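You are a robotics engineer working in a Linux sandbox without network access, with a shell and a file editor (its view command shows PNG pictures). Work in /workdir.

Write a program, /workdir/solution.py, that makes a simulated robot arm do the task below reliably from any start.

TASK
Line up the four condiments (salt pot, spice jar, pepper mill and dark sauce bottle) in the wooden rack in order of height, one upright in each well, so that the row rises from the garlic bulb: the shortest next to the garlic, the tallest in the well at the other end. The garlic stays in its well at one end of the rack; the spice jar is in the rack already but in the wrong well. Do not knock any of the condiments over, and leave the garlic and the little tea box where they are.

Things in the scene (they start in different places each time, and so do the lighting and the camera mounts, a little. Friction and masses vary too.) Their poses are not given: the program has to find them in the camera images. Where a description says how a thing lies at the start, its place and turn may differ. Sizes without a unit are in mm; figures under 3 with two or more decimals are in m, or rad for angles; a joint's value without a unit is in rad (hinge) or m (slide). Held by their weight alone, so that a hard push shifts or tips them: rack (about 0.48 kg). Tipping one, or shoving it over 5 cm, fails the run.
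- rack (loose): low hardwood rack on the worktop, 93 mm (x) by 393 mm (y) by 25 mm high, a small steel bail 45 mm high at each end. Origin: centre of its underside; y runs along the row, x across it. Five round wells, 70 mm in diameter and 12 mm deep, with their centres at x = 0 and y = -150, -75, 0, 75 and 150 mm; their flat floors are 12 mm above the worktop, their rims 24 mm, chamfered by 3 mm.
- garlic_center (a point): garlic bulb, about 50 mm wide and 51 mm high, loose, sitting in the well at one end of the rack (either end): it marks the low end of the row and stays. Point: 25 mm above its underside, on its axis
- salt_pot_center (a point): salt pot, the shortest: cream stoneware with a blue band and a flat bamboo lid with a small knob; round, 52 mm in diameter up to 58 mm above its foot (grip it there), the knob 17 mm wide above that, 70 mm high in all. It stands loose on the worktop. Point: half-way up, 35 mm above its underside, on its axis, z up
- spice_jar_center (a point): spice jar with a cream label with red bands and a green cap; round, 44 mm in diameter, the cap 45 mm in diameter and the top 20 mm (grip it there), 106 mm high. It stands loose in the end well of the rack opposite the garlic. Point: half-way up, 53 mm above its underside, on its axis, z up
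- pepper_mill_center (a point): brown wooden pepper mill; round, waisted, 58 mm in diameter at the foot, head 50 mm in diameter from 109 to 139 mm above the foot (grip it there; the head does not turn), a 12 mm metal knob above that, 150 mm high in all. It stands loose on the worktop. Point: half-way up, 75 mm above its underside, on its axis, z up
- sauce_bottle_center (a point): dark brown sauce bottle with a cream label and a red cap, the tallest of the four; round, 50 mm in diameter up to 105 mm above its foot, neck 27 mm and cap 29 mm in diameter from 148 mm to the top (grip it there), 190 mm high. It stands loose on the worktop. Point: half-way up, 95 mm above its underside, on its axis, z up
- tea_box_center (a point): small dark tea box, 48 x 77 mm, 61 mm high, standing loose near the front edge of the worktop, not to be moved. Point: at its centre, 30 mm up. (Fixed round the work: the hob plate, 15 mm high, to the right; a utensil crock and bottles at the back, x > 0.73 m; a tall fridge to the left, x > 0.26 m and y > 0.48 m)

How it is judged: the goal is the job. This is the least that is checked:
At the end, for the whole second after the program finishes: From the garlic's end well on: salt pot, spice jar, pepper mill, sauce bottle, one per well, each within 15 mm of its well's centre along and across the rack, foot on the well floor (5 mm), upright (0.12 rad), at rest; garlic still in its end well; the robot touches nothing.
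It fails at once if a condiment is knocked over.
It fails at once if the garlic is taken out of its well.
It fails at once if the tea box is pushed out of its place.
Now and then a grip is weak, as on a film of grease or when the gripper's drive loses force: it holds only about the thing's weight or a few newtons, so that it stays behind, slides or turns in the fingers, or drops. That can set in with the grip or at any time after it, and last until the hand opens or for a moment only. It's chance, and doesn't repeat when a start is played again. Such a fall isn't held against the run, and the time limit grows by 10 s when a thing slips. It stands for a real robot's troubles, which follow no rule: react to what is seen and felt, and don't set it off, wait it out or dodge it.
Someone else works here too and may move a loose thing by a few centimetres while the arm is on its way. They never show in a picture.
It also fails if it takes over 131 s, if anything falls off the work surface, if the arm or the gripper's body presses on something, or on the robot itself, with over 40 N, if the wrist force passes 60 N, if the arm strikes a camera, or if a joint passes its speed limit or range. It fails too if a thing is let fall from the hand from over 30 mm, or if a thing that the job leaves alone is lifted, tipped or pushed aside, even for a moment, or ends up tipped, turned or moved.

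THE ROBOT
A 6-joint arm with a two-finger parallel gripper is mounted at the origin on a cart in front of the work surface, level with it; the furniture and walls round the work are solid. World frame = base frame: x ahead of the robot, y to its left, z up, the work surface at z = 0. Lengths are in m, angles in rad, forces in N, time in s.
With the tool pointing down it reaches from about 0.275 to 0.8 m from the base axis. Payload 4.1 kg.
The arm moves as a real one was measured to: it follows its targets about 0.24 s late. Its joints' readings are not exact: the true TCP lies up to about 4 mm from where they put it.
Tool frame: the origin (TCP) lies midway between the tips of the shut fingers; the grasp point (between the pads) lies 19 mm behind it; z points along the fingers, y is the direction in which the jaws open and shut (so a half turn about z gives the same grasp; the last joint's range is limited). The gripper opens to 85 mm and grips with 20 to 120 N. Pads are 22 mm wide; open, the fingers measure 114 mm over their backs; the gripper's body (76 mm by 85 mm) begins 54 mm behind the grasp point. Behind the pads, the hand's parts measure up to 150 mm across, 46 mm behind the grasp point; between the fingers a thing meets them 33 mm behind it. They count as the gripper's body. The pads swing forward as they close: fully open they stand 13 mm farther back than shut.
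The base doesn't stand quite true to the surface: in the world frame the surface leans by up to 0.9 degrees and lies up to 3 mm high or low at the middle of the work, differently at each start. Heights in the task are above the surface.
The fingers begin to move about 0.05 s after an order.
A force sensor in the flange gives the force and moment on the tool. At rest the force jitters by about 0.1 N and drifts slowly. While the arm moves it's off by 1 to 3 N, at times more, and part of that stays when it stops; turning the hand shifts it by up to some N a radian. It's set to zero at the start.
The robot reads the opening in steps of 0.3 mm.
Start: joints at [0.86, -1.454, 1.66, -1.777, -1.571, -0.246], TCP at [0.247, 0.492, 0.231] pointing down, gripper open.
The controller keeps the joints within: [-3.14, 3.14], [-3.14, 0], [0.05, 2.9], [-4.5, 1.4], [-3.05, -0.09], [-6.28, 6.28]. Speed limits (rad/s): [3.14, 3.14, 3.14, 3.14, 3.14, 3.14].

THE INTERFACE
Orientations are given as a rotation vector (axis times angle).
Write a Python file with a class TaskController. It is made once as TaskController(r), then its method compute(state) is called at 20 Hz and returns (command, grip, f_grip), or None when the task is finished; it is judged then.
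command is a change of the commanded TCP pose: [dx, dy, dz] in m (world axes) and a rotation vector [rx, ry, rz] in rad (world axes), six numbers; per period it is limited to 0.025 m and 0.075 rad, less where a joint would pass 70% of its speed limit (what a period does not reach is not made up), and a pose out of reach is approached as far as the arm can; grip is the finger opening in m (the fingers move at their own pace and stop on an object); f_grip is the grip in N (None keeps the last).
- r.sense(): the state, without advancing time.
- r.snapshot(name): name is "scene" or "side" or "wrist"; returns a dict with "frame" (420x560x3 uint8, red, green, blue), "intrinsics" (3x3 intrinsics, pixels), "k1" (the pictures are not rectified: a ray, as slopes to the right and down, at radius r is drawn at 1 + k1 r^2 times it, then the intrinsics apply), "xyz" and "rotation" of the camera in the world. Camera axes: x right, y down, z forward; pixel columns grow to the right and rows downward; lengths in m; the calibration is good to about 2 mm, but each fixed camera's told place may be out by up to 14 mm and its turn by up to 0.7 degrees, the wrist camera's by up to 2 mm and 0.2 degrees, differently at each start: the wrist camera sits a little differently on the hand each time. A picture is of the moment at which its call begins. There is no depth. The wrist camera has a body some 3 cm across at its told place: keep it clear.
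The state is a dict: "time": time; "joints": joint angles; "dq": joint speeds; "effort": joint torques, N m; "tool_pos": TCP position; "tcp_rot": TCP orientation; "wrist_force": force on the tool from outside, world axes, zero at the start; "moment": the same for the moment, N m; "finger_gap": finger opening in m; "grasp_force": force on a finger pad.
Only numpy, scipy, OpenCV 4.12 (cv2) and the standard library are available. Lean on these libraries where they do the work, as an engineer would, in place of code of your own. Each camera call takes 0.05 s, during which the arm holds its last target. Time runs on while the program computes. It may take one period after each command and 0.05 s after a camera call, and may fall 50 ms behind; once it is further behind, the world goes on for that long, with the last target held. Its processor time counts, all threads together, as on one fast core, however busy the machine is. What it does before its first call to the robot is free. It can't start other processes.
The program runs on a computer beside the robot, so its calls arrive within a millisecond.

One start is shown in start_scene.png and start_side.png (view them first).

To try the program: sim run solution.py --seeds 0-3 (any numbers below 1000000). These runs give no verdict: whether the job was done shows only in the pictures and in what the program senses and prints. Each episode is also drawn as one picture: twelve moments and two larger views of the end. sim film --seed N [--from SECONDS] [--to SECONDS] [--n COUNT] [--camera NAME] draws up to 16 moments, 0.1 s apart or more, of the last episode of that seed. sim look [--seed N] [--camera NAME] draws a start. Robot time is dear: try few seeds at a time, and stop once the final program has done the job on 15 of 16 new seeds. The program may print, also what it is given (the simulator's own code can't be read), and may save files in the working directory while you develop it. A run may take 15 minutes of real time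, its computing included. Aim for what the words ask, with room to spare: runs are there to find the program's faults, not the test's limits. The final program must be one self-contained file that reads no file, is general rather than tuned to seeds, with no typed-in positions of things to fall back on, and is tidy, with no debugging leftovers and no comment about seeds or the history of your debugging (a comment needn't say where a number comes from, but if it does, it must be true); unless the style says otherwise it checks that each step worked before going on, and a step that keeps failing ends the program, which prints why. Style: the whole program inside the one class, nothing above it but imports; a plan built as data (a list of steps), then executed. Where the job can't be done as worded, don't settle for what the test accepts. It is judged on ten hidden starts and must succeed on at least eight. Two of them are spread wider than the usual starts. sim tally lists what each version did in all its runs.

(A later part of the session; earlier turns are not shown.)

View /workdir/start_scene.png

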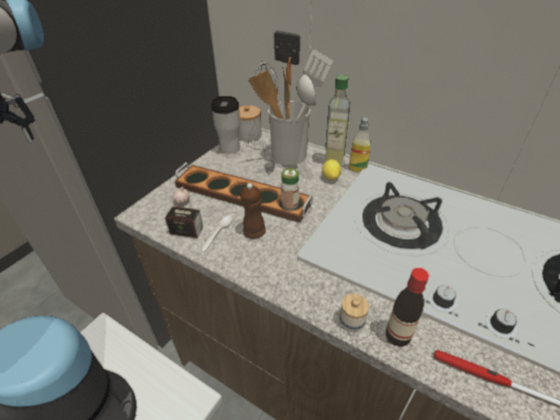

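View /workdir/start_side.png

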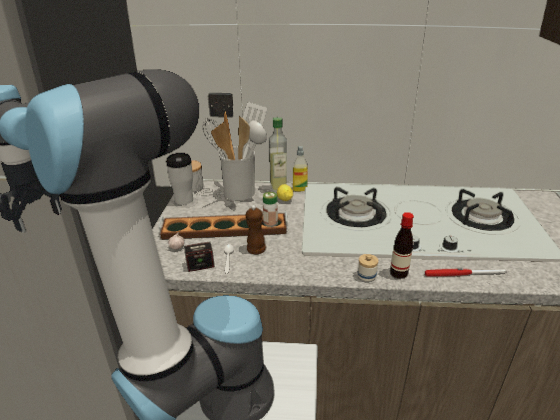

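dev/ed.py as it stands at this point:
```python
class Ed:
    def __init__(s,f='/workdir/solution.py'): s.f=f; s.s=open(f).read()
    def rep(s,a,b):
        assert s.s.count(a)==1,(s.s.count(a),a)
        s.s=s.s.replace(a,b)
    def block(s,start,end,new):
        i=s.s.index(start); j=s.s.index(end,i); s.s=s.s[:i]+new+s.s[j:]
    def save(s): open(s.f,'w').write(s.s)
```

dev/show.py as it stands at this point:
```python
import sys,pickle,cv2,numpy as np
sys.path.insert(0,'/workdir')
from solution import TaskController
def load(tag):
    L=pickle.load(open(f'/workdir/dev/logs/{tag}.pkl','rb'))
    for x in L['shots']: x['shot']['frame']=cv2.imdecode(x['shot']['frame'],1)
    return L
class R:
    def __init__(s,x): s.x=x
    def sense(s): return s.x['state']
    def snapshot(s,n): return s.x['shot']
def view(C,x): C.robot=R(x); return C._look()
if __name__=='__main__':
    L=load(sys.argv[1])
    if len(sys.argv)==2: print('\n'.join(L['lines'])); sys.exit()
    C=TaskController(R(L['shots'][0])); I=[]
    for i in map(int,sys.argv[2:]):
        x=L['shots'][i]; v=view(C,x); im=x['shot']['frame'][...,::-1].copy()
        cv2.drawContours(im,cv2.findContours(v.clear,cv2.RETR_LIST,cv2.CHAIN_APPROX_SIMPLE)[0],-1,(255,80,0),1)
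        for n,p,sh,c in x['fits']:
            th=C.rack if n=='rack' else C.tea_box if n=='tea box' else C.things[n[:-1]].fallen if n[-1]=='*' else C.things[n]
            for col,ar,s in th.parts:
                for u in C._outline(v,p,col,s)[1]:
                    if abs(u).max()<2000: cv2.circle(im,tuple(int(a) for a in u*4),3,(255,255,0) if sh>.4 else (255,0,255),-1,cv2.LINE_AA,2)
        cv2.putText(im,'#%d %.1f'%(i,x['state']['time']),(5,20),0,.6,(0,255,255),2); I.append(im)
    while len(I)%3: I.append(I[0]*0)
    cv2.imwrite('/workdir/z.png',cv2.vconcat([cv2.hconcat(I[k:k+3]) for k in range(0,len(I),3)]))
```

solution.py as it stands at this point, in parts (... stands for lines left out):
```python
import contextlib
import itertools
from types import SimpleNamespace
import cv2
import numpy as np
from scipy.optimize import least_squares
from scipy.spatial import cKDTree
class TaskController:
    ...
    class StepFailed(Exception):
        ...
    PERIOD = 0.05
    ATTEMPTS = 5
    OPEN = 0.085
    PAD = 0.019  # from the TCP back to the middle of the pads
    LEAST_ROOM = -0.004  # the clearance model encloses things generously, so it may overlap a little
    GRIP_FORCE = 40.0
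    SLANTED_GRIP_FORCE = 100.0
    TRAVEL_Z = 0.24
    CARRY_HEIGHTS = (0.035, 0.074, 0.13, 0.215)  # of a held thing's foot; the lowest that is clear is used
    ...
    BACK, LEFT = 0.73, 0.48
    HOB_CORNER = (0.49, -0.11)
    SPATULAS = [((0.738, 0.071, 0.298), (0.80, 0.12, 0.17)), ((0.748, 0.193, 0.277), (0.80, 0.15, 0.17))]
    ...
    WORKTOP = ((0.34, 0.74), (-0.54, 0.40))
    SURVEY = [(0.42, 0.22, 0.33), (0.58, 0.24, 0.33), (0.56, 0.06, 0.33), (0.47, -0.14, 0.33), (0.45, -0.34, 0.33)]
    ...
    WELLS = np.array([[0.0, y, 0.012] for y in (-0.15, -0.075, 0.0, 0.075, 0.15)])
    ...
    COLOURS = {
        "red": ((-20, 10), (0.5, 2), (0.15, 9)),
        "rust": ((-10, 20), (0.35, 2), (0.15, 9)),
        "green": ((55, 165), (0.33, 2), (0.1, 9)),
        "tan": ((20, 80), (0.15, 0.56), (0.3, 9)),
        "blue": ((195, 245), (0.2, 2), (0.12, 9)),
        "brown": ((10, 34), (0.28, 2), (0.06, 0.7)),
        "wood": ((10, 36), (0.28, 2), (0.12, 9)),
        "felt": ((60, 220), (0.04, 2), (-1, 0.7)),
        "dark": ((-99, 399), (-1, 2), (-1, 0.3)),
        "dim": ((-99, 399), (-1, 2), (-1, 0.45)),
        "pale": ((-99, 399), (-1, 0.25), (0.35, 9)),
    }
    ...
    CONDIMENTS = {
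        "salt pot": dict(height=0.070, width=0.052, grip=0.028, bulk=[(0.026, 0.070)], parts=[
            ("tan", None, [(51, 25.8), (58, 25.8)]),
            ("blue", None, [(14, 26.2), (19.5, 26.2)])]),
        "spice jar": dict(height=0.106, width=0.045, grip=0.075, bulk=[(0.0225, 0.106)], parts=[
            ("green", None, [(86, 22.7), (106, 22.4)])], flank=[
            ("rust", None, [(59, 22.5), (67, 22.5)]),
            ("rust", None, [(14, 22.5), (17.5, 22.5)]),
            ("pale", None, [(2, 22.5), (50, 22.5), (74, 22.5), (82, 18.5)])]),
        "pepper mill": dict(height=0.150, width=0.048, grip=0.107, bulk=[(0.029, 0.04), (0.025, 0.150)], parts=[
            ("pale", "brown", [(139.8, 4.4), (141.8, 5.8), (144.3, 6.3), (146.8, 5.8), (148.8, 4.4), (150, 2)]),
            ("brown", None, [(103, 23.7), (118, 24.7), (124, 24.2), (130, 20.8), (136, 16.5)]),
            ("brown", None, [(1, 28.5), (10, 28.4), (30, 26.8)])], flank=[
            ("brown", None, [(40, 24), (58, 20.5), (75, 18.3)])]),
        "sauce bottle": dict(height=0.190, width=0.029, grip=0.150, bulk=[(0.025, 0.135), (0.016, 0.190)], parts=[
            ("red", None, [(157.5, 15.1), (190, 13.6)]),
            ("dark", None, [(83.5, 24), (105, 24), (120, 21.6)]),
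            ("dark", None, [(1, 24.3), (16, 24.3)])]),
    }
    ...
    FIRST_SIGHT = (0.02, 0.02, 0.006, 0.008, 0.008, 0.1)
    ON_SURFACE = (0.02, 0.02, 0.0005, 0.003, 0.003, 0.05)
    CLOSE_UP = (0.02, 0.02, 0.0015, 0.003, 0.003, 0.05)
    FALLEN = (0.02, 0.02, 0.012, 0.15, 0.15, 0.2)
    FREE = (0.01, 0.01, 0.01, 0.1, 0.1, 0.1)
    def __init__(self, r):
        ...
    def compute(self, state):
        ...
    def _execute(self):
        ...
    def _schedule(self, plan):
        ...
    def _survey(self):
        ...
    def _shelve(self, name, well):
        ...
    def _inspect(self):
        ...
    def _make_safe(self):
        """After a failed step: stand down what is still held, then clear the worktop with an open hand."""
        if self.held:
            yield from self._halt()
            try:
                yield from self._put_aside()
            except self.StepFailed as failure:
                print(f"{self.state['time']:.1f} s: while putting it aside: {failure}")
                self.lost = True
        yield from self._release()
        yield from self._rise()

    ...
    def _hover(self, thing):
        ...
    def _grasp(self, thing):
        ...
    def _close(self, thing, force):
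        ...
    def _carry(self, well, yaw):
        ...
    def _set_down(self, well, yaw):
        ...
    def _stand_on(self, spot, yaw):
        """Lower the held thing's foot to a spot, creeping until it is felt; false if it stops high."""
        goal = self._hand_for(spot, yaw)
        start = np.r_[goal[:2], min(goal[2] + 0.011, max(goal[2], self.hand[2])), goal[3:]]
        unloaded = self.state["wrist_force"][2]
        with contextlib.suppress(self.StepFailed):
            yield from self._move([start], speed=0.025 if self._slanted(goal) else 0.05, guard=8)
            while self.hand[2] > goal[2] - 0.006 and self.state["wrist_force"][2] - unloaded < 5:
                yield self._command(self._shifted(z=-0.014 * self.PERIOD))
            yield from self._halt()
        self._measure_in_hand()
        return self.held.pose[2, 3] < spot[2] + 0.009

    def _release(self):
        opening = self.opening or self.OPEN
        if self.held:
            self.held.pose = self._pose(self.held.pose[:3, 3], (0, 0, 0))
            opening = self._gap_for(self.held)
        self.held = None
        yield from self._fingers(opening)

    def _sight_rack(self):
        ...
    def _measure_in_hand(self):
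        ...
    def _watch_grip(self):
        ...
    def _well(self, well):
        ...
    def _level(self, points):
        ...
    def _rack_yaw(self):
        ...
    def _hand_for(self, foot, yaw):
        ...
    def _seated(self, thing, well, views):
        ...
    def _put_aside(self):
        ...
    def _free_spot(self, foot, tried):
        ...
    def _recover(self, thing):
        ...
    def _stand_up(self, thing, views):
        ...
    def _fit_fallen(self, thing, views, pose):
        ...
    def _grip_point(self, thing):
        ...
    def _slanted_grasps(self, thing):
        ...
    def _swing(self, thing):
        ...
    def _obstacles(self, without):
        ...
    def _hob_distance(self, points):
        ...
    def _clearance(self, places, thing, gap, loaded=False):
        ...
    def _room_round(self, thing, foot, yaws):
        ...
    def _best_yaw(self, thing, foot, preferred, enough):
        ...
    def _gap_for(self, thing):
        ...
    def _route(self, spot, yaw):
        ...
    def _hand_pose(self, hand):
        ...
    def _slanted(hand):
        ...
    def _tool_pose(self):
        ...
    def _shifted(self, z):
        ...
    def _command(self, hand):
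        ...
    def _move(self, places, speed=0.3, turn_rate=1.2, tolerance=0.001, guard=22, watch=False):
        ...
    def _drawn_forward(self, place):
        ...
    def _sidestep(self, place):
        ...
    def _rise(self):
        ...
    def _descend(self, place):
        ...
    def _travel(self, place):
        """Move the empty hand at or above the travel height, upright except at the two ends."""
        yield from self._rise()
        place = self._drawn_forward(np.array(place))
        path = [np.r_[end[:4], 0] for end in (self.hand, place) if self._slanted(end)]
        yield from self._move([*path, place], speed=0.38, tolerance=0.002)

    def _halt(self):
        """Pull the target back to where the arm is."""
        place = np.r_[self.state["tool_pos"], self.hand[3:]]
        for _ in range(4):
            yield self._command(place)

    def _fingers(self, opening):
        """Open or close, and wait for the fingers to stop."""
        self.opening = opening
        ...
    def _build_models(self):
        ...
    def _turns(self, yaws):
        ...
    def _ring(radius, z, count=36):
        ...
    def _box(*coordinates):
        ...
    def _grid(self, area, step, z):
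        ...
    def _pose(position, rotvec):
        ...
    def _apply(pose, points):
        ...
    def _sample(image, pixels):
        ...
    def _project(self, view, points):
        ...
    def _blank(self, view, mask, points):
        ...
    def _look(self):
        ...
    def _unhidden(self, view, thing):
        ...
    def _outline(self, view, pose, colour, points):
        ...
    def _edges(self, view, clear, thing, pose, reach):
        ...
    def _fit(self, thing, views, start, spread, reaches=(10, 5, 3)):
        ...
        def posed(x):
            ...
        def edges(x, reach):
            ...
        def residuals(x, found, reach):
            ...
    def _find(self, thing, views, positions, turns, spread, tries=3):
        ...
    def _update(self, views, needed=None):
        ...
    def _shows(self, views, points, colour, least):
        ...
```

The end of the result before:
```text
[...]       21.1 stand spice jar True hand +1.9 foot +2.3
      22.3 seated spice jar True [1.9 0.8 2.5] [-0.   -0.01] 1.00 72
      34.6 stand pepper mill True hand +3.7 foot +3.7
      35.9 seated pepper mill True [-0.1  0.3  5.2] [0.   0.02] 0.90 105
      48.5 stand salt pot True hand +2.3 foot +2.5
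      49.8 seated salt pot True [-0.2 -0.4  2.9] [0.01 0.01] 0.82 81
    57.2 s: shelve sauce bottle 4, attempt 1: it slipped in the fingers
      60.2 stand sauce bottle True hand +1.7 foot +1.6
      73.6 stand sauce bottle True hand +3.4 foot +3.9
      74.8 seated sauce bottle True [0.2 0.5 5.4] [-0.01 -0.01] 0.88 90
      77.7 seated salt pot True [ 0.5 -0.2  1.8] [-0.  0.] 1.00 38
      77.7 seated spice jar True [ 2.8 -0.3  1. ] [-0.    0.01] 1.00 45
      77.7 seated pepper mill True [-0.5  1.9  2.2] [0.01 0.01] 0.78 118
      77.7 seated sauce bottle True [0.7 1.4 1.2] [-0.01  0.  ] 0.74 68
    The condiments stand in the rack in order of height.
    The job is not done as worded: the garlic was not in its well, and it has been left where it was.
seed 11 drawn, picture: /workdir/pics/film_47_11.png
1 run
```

```bash
cd /workdir && md5sum solution.py && sim run solution.py --seeds 100-103 2>&1 | tail -50
cat > dev/ends.py <<'E'
import sys,glob,cv2,os
I=[]
for s in sys.argv[1:]:
    f=max(glob.glob(f'/workdir/pics/film_*_{s}.png'),key=os.path.getmtime); im=cv2.imread(f)
    first=cv2.resize(im[:225,:300],(600,450)); row=cv2.hconcat([first,im[675:1125]]); cv2.putText(row,s,(500,40),0,1.2,(0,255,255),3); I.append(row)
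cv2.imwrite('/workdir/z.png',cv2.vconcat(I))
E
python3 dev/ends.py 100 101 102 103
```

View /workdir/z.png

```text
ce6442ed9e9ea27b868e2608103036a3  solution.py
seed 100: ran (68.27 s, 1.32 s of it while the program computed)
  peaks (forces smoothed over 0.04 s; joint_speed as a share of its limit): {'wrist_N': 14.7, 'joint_speed': 0.54}
  printed:
    The condiments stand in the rack in order of height.
seed 101: ran (65.77 s, 1.22 s of it while the program computed)
  peaks (forces smoothed over 0.04 s; joint_speed as a share of its limit): {'wrist_N': 12.59, 'joint_speed': 0.41}
  printed:
    The condiments stand in the rack in order of height.
seed 102: ran (69.26 s, 1.26 s of it while the program computed)
  peaks (forces smoothed over 0.04 s; joint_speed as a share of its limit): {'wrist_N': 13.94, 'joint_speed': 0.41}; upsets: ['salt_pot was moved 26 mm at 10.0 s']
  printed:
    The condiments stand in the rack in order of height.
seed 103: ran (68.67 s, 1.37 s of it while the program computed)
  peaks (forces smoothed over 0.04 s; joint_speed as a share of its limit): {'wrist_N': 16.18, 'joint_speed': 0.54}; upsets: ['salt_pot was moved 18 mm at 37.2 s']
  printed:
    The garlic is not in its well. It is left alone; the row rises towards the jar's first well.
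    The condiments stand in the rack in order of height.
    The job is not done as worded: the garlic was not in its well, and it has been left where it was.
seed 100 drawn, picture: /workdir/pics/film_51_100.png
seed 101 drawn, picture: /workdir/pics/film_51_101.png
seed 102 drawn, picture: /workdir/pics/film_51_102.png
seed 103 drawn, picture: /workdir/pics/film_51_103.png
4 run
```

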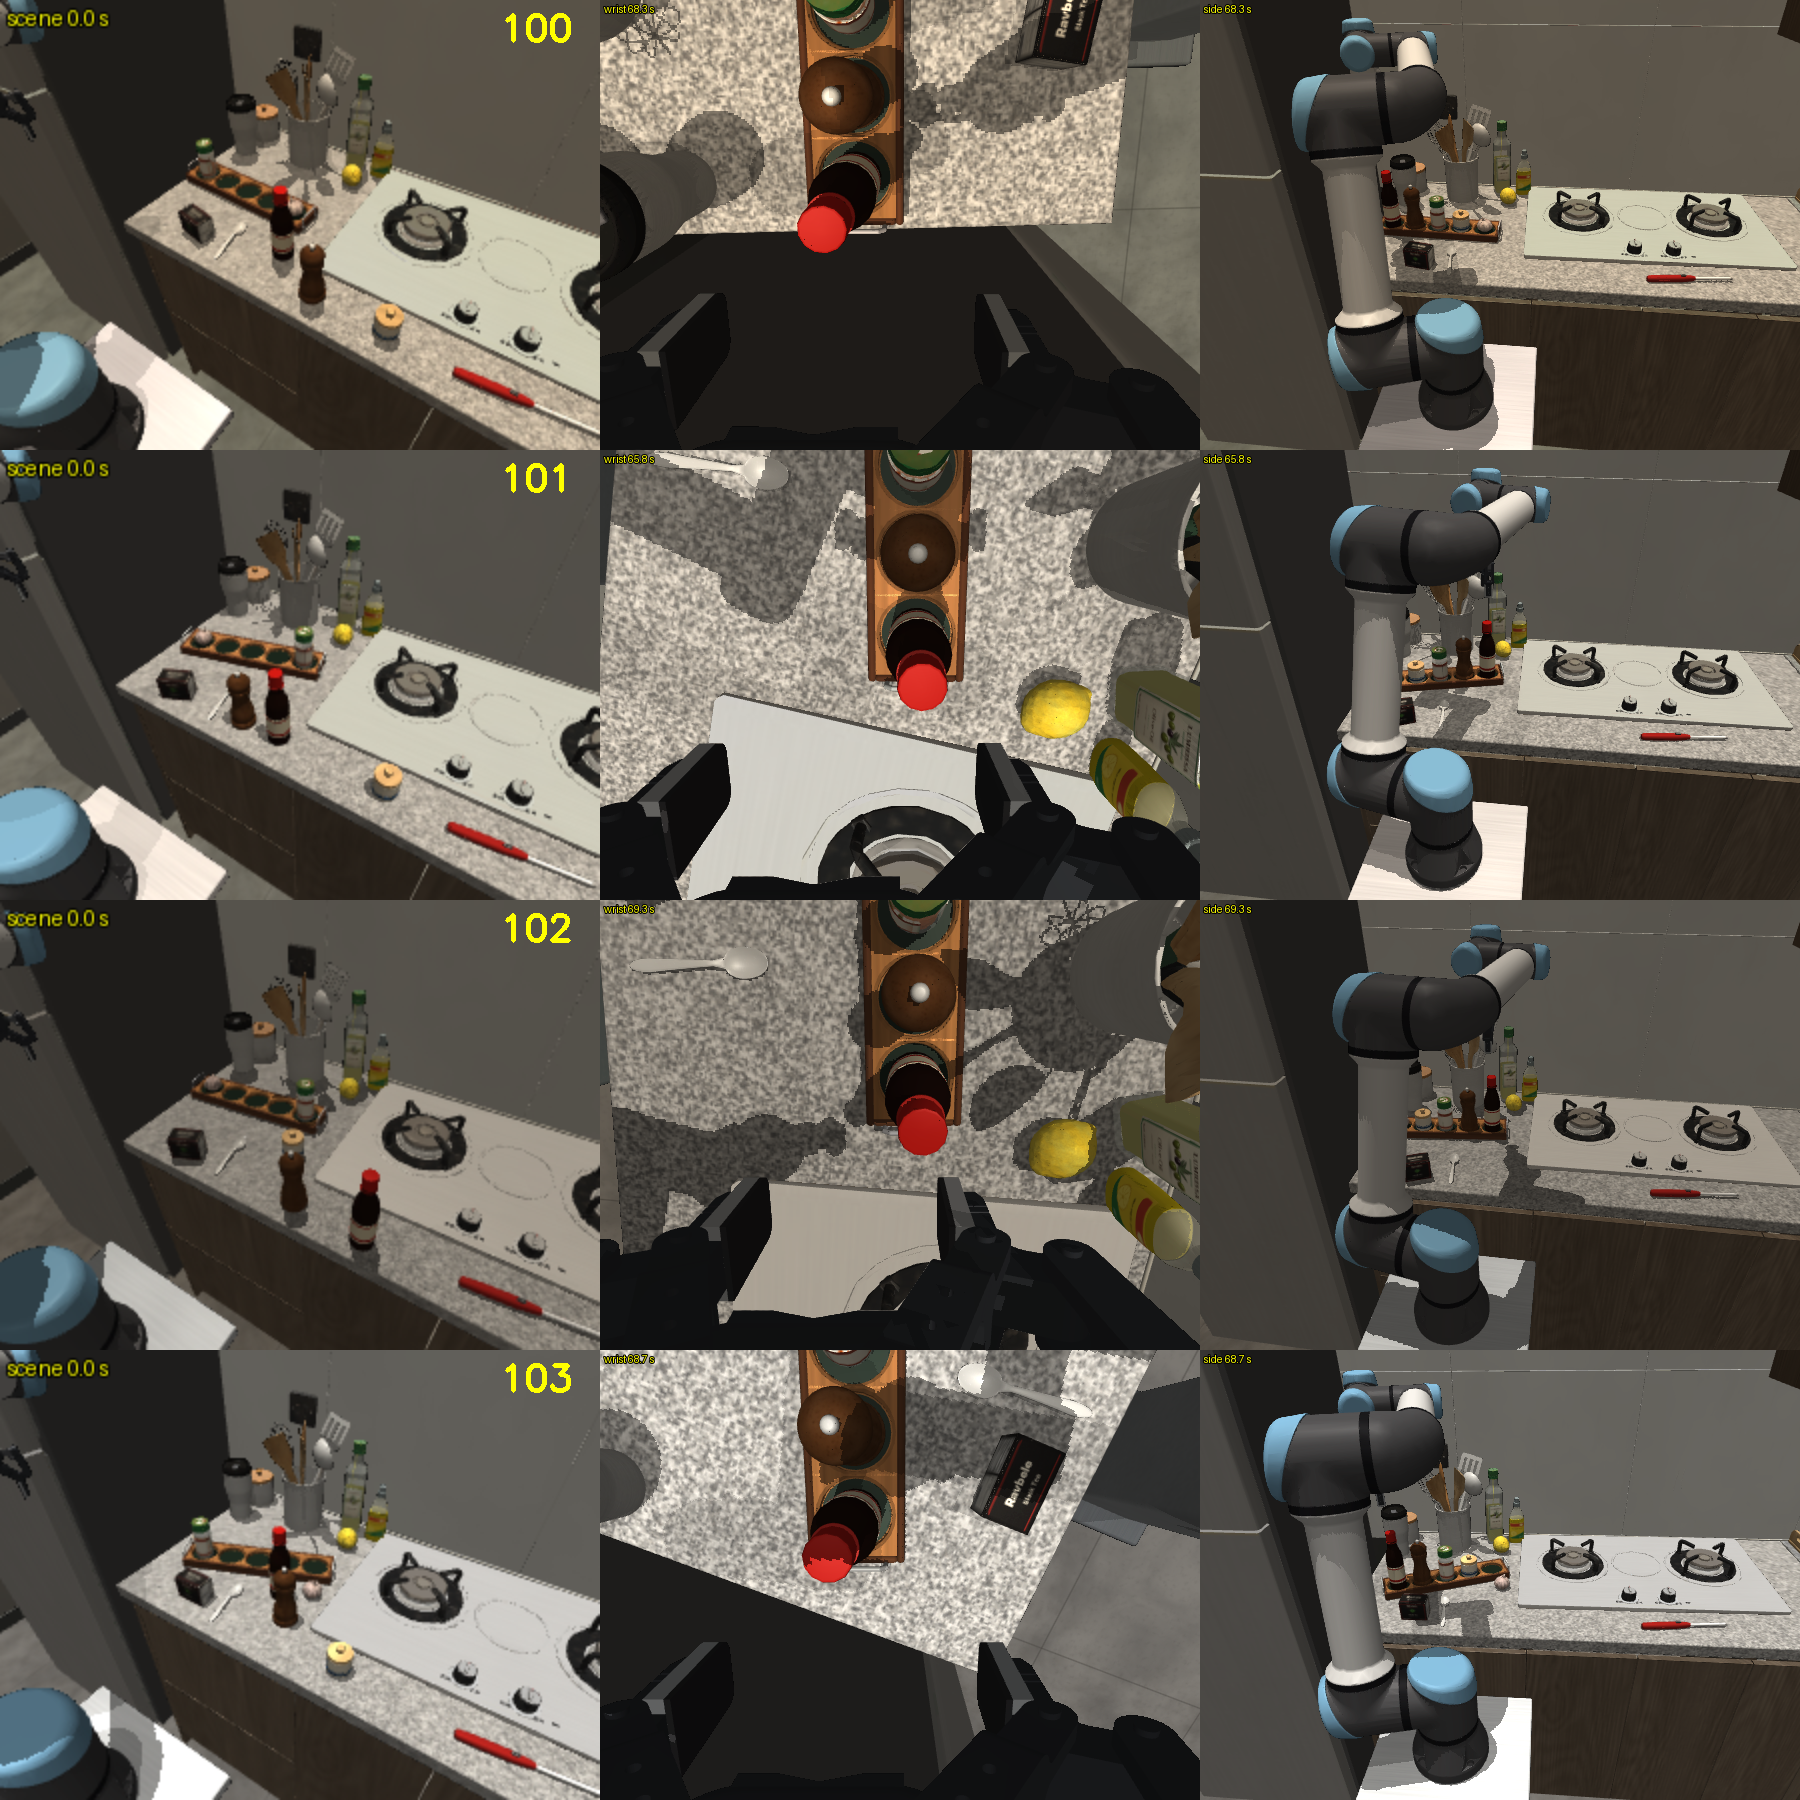

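```bash
cd /workdir && sim run solution.py --seeds 104-107 2>&1 | tail -50; python3 dev/ends.py 104 105 106 107
```

View /workdir/z.png

```text
seed 104: ran (76.6 s, 1.3 s of it while the program computed)
  peaks (forces smoothed over 0.04 s; joint_speed as a share of its limit): {'wrist_N': 52.15, 'joint_speed': 0.52}
  printed:
    27.5 s: shelve sauce bottle 4, attempt 1: it slipped in the fingers
    The condiments stand in the rack in order of height.
seed 105: ran (65.78 s, 1.18 s of it while the program computed)
  peaks (forces smoothed over 0.04 s; joint_speed as a share of its limit): {'wrist_N': 13.63, 'joint_speed': 0.41}; upsets: ['salt_pot was moved 29 mm at 23.6 s']
  printed:
    The condiments stand in the rack in order of height.
seed 106: ran (74.08 s, 1.62 s of it while the program computed)
  peaks (forces smoothed over 0.04 s; joint_speed as a share of its limit): {'wrist_N': 17.98, 'joint_speed': 0.53}
  printed:
    14.2 s: shelve spice jar 2, attempt 1: the grip has gone weak
    The condiments stand in the rack in order of height.
seed 107: ran (72.23 s, 1.23 s of it while the program computed)
  peaks (forces smoothed over 0.04 s; joint_speed as a share of its limit): {'wrist_N': 15.43, 'joint_speed': 0.41}
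  printed:
    The garlic is not in its well. It is left alone; the row rises towards the jar's first well.
    The condiments stand in the rack in order of height.
    The job is not done as worded: the garlic was not in its well, and it has been left where it was.
seed 104 drawn, picture: /workdir/pics/film_55_104.png
seed 105 drawn, picture: /workdir/pics/film_55_105.png
seed 106 drawn, picture: /workdir/pics/film_55_106.png
seed 107 drawn, picture: /workdir/pics/film_55_107.png
4 run
```

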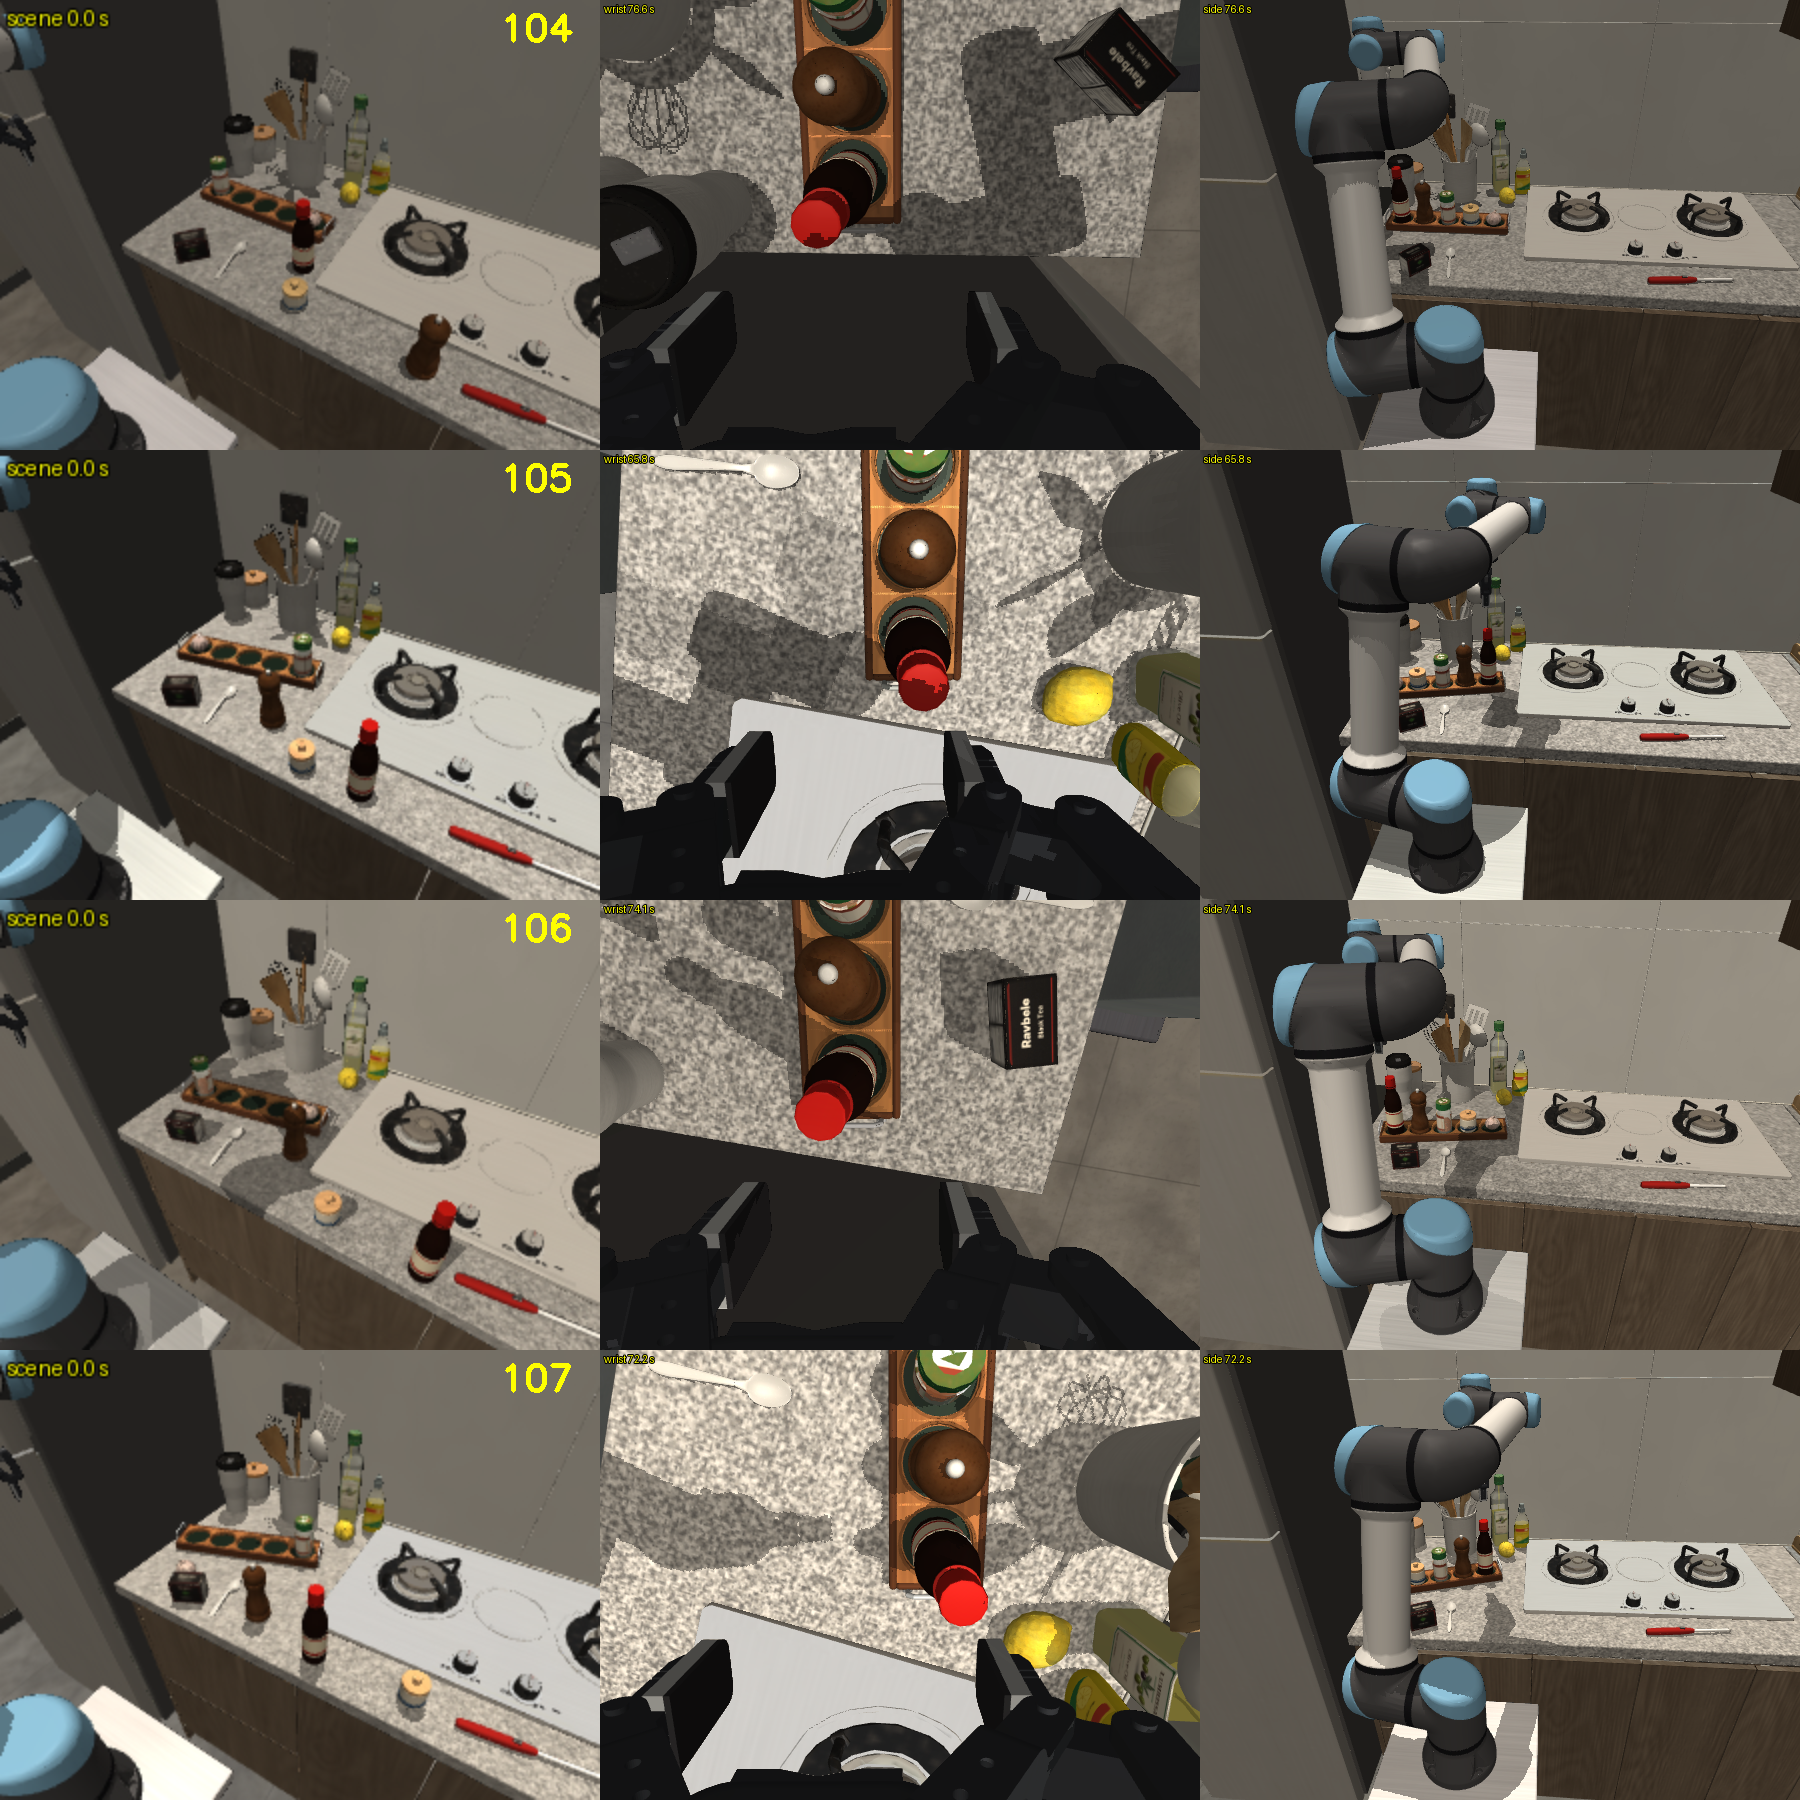

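```bash
cd /workdir && sim film --seed 104 --from 26.6 --to 31.4 --n 16 --camera wrist; sim film --seed 104 --from 26.6 --to 31.4 --n 16 --camera scene; ls -t pics | head -2
```

```text
picture: /workdir/pics/part_8_104.png
picture: /workdir/pics/part_9_104.png
part_9_104.png
part_8_104.png
```

View /workdir/pics/part_8_104.png

View /workdir/pics/part_9_104.png

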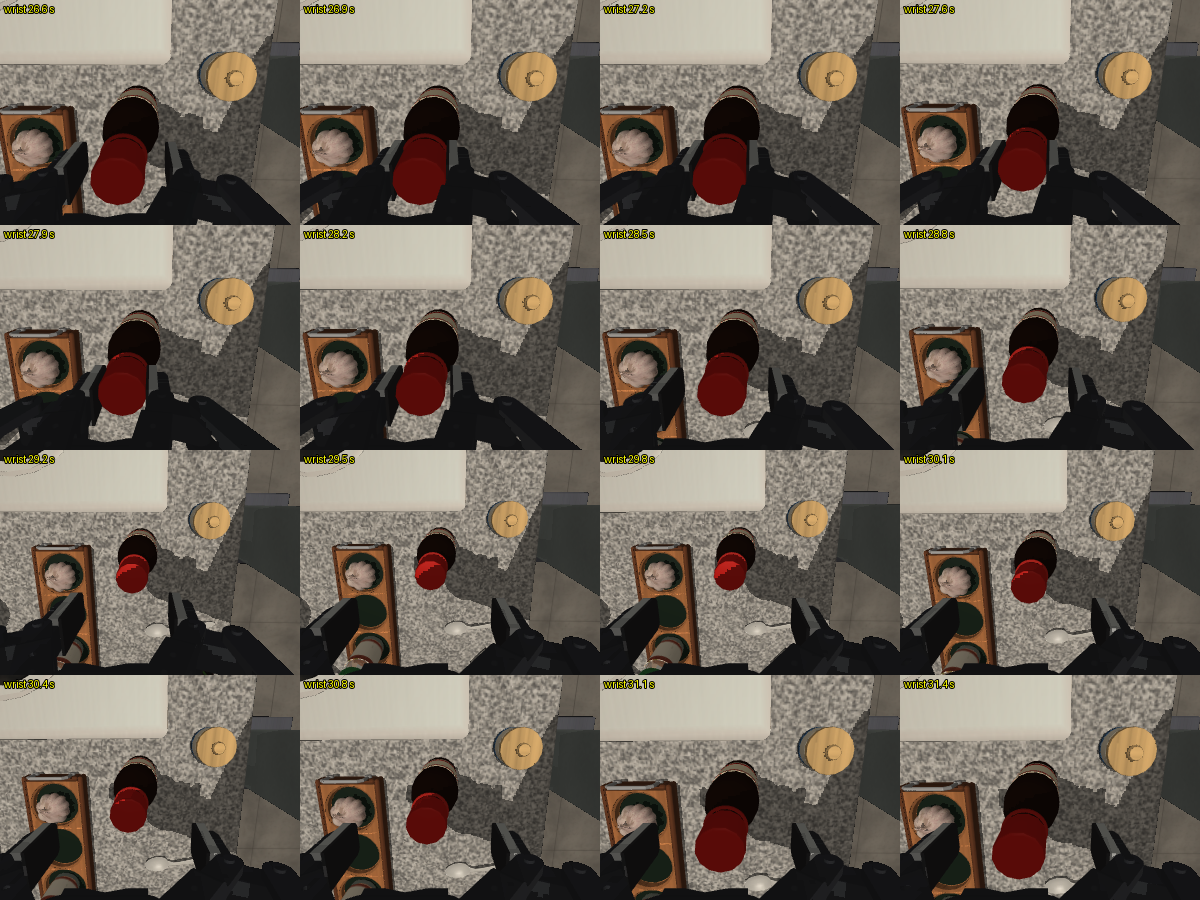

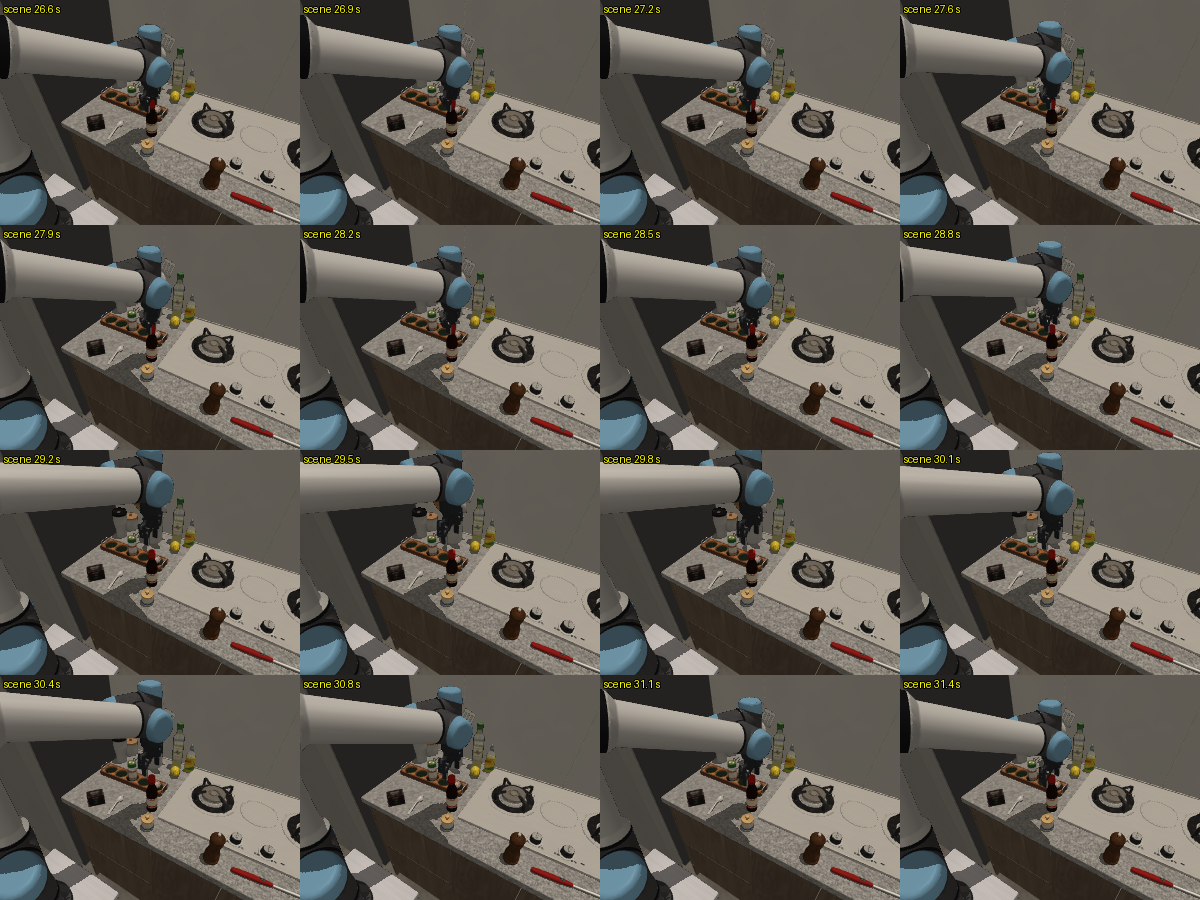

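```bash
cd /workdir && python3 - <<'E'
import pickle,numpy as np,glob,os
np.set_printoptions(suppress=True,precision=1,linewidth=200)
n=0
for f in sorted(glob.glob('dev/logs/*.pkl'),key=os.path.getmtime)[-40:]:
    T=pickle.load(open(f,'rb'))['ticks']
    for i in range(2,len(T)-14):
        st,h,held=T[i]
        if held and np.allclose(h[:3],st['tool_pos'],atol=1e-9):
            v=(st['tool_pos']-T[i-1][0]['tool_pos'])/(st['time']-T[i-1][0]['time'])
            if v[2]>0.015:
                print(f[-10:],'%.1f'%st['time'],held,'v',v*1e3,'lead',(T[i-1][1][:3]-st['tool_pos'])*1e3)
                print('   z ',np.array([t[0]['tool_pos'][2]-h[2] for t in T[i:i+14]])*1e3)
                print('   c ',np.array([t[1][2]-h[2] for t in T[i:i+14]])*1e3)
                print('   fz',np.array([t[0]['wrist_force'][2] for t in T[i:i+14]]))
E
```

```text
f766f1.pkl 44.0 pepper mill v [ 0.2  0.  38.6] lead [ 0.1 -0.  15.5]
   z  [ 0.   5.5  7.5  7.   5.4  2.7  1.8  1.2  0.7  0.4  0.3  0.1  0.  -0. ]
   c  [ 0.   0.   0.   0.   0.   0.   0.   0.   0.   0.   0.   0.  -0.7 -1.4]
   fz [-2.  -1.6 -0.3 -1.5 -1.8 -2.3 -1.9 -1.8 -1.8 -1.6 -1.4 -1.  -0.9 -1.3]
f766f1.pkl 50.3 pepper mill v [ 0.1  0.2 21.5] lead [ 0.1 -0.  11.1]
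   z  [0.  3.8 5.2 5.  3.9 2.1 1.5 1.2 1.3 1.5 1.9 2.3 2.7 2.9]
   c  [0.  0.  0.  0.  0.7 1.6 2.7 3.6 3.6 3.6 3.6 3.6 2.9 2.2]
   fz [-0.7 -0.6 -0.3  1.6  2.1  2.   2.2  2.1  0.5 -1.4 -1.3 -1.6 -1.6 -1.8]
2247c2.pkl 35.8 pepper mill v [ 0.3 -0.1 37.6] lead [ 0. -0. 15.]
   z  [0.  5.3 7.3 6.8 5.4 2.8 2.  1.6 1.7 2.1 2.7 3.3 3.8 4.2]
   c  [0.  0.  0.  0.  0.9 2.2 3.7 5.  5.  5.  5.  5.  5.  4.3]
   fz [-1.7 -1.9  1.2  1.5  1.5  1.7  1.9  1.8 -0.7 -0.6 -0.5 -0.7 -0.9 -0.9]
86c1dd.pkl 31.1 salt pot v [ 0.2 -0.  54.7] lead [-0.  -0.   7.1]
   z  [ 0.   3.7  4.4  3.9  3.   1.5  0.9  0.3 -0.4 -1.4 -2.4 -3.3 -3.9 -4.4]
   c  [ 0.   0.   0.   0.  -1.  -2.3 -4.  -5.3 -5.3 -5.3 -5.3 -5.3 -5.3 -6. ]
   fz [-1.7 -2.2 -1.6 -2.2 -2.  -1.7 -1.4 -1.3 -2.  -1.7 -2.  -1.9 -2.2 -1.9]
df3855.pkl 26.4 sauce bottle v [ 0.4 -0.1 36.8] lead [ 0.2 -0.1 14.8]
   z  [0.  5.2 7.1 6.8 5.6 3.1 2.3 1.7 1.3 1.  0.8 0.7 0.6 0.6]
   c  [ 0.   0.   0.   0.   0.   0.   0.1  0.1  0.1  0.1  0.1  0.1 -0.6 -1.3]
   fz [-2.8 -3.7 -1.8  4.9  4.1  5.1  5.6  5.6  5.6  5.5  5.5  5.5  5.2  5.2]
```

```bash
cd /workdir && cat > dev/e10.py <<'E'
import sys; sys.path.insert(0,'dev')
from ed import Ed
e=Ed()
e.rep('''    def _halt(self):
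        """Pull the target back to where the arm is."""
        place = np.r_[self.state["tool_pos"], self.hand[3:]]
''','''    def _halt(self, coast=0.0):
        """Pull the target back to where the arm is, letting a rising arm coast on for a share of its lag."""
        place = np.r_[self.state["tool_pos"], self.hand[3:]]
        place[2] += coast * max(self.hand[2] - place[2], 0)
''')
e.rep('''        if self.held:
            yield from self._halt()
''','''        if self.held:
            # An arm that overshot and came back down would press a thing that has stayed behind onto the worktop.
            yield from self._halt(coast=0.65)
''')
e.rep('speed=0.025 if self._slanted(goal) else 0.05, guard=8','speed=0.025, guard=8')
e.save()
E
python3 dev/e10.py && md5sum solution.py && sim run solution.py --seeds 108-111 2>&1 | tail -50; python3 dev/ends.py 108 109 110 111
```

View /workdir/z.png

```text
73e8777994278e276f1731e0739918eb  solution.py
seed 108: ran (66.03 s, 1.18 s of it while the program computed)
  peaks (forces smoothed over 0.04 s; joint_speed as a share of its limit): {'wrist_N': 16.03, 'joint_speed': 0.41}; upsets: ['salt_pot was moved 27 mm at 34.8 s']
  printed:
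    The condiments stand in the rack in order of height.
seed 109: ran (71.98 s, 1.32 s of it while the program computed)
  peaks (forces smoothed over 0.04 s; joint_speed as a share of its limit): {'wrist_N': 11.81, 'joint_speed': 0.53}
  printed:
    The condiments stand in the rack in order of height.
seed 110: ran (68.16 s, 1.26 s of it while the program computed)
  peaks (forces smoothed over 0.04 s; joint_speed as a share of its limit): {'wrist_N': 15.76, 'joint_speed': 0.53}
  printed:
    The condiments stand in the rack in order of height.
seed 111: ran (69.19 s, 1.24 s of it while the program computed)
  peaks (forces smoothed over 0.04 s; joint_speed as a share of its limit): {'wrist_N': 15.65, 'joint_speed': 0.54}
  printed:
    The condiments stand in the rack in order of height.
seed 108 drawn, picture: /workdir/pics/film_59_108.png
seed 109 drawn, picture: /workdir/pics/film_59_109.png
seed 110 drawn, picture: /workdir/pics/film_59_110.png
seed 111 drawn, picture: /workdir/pics/film_59_111.png
4 run
```

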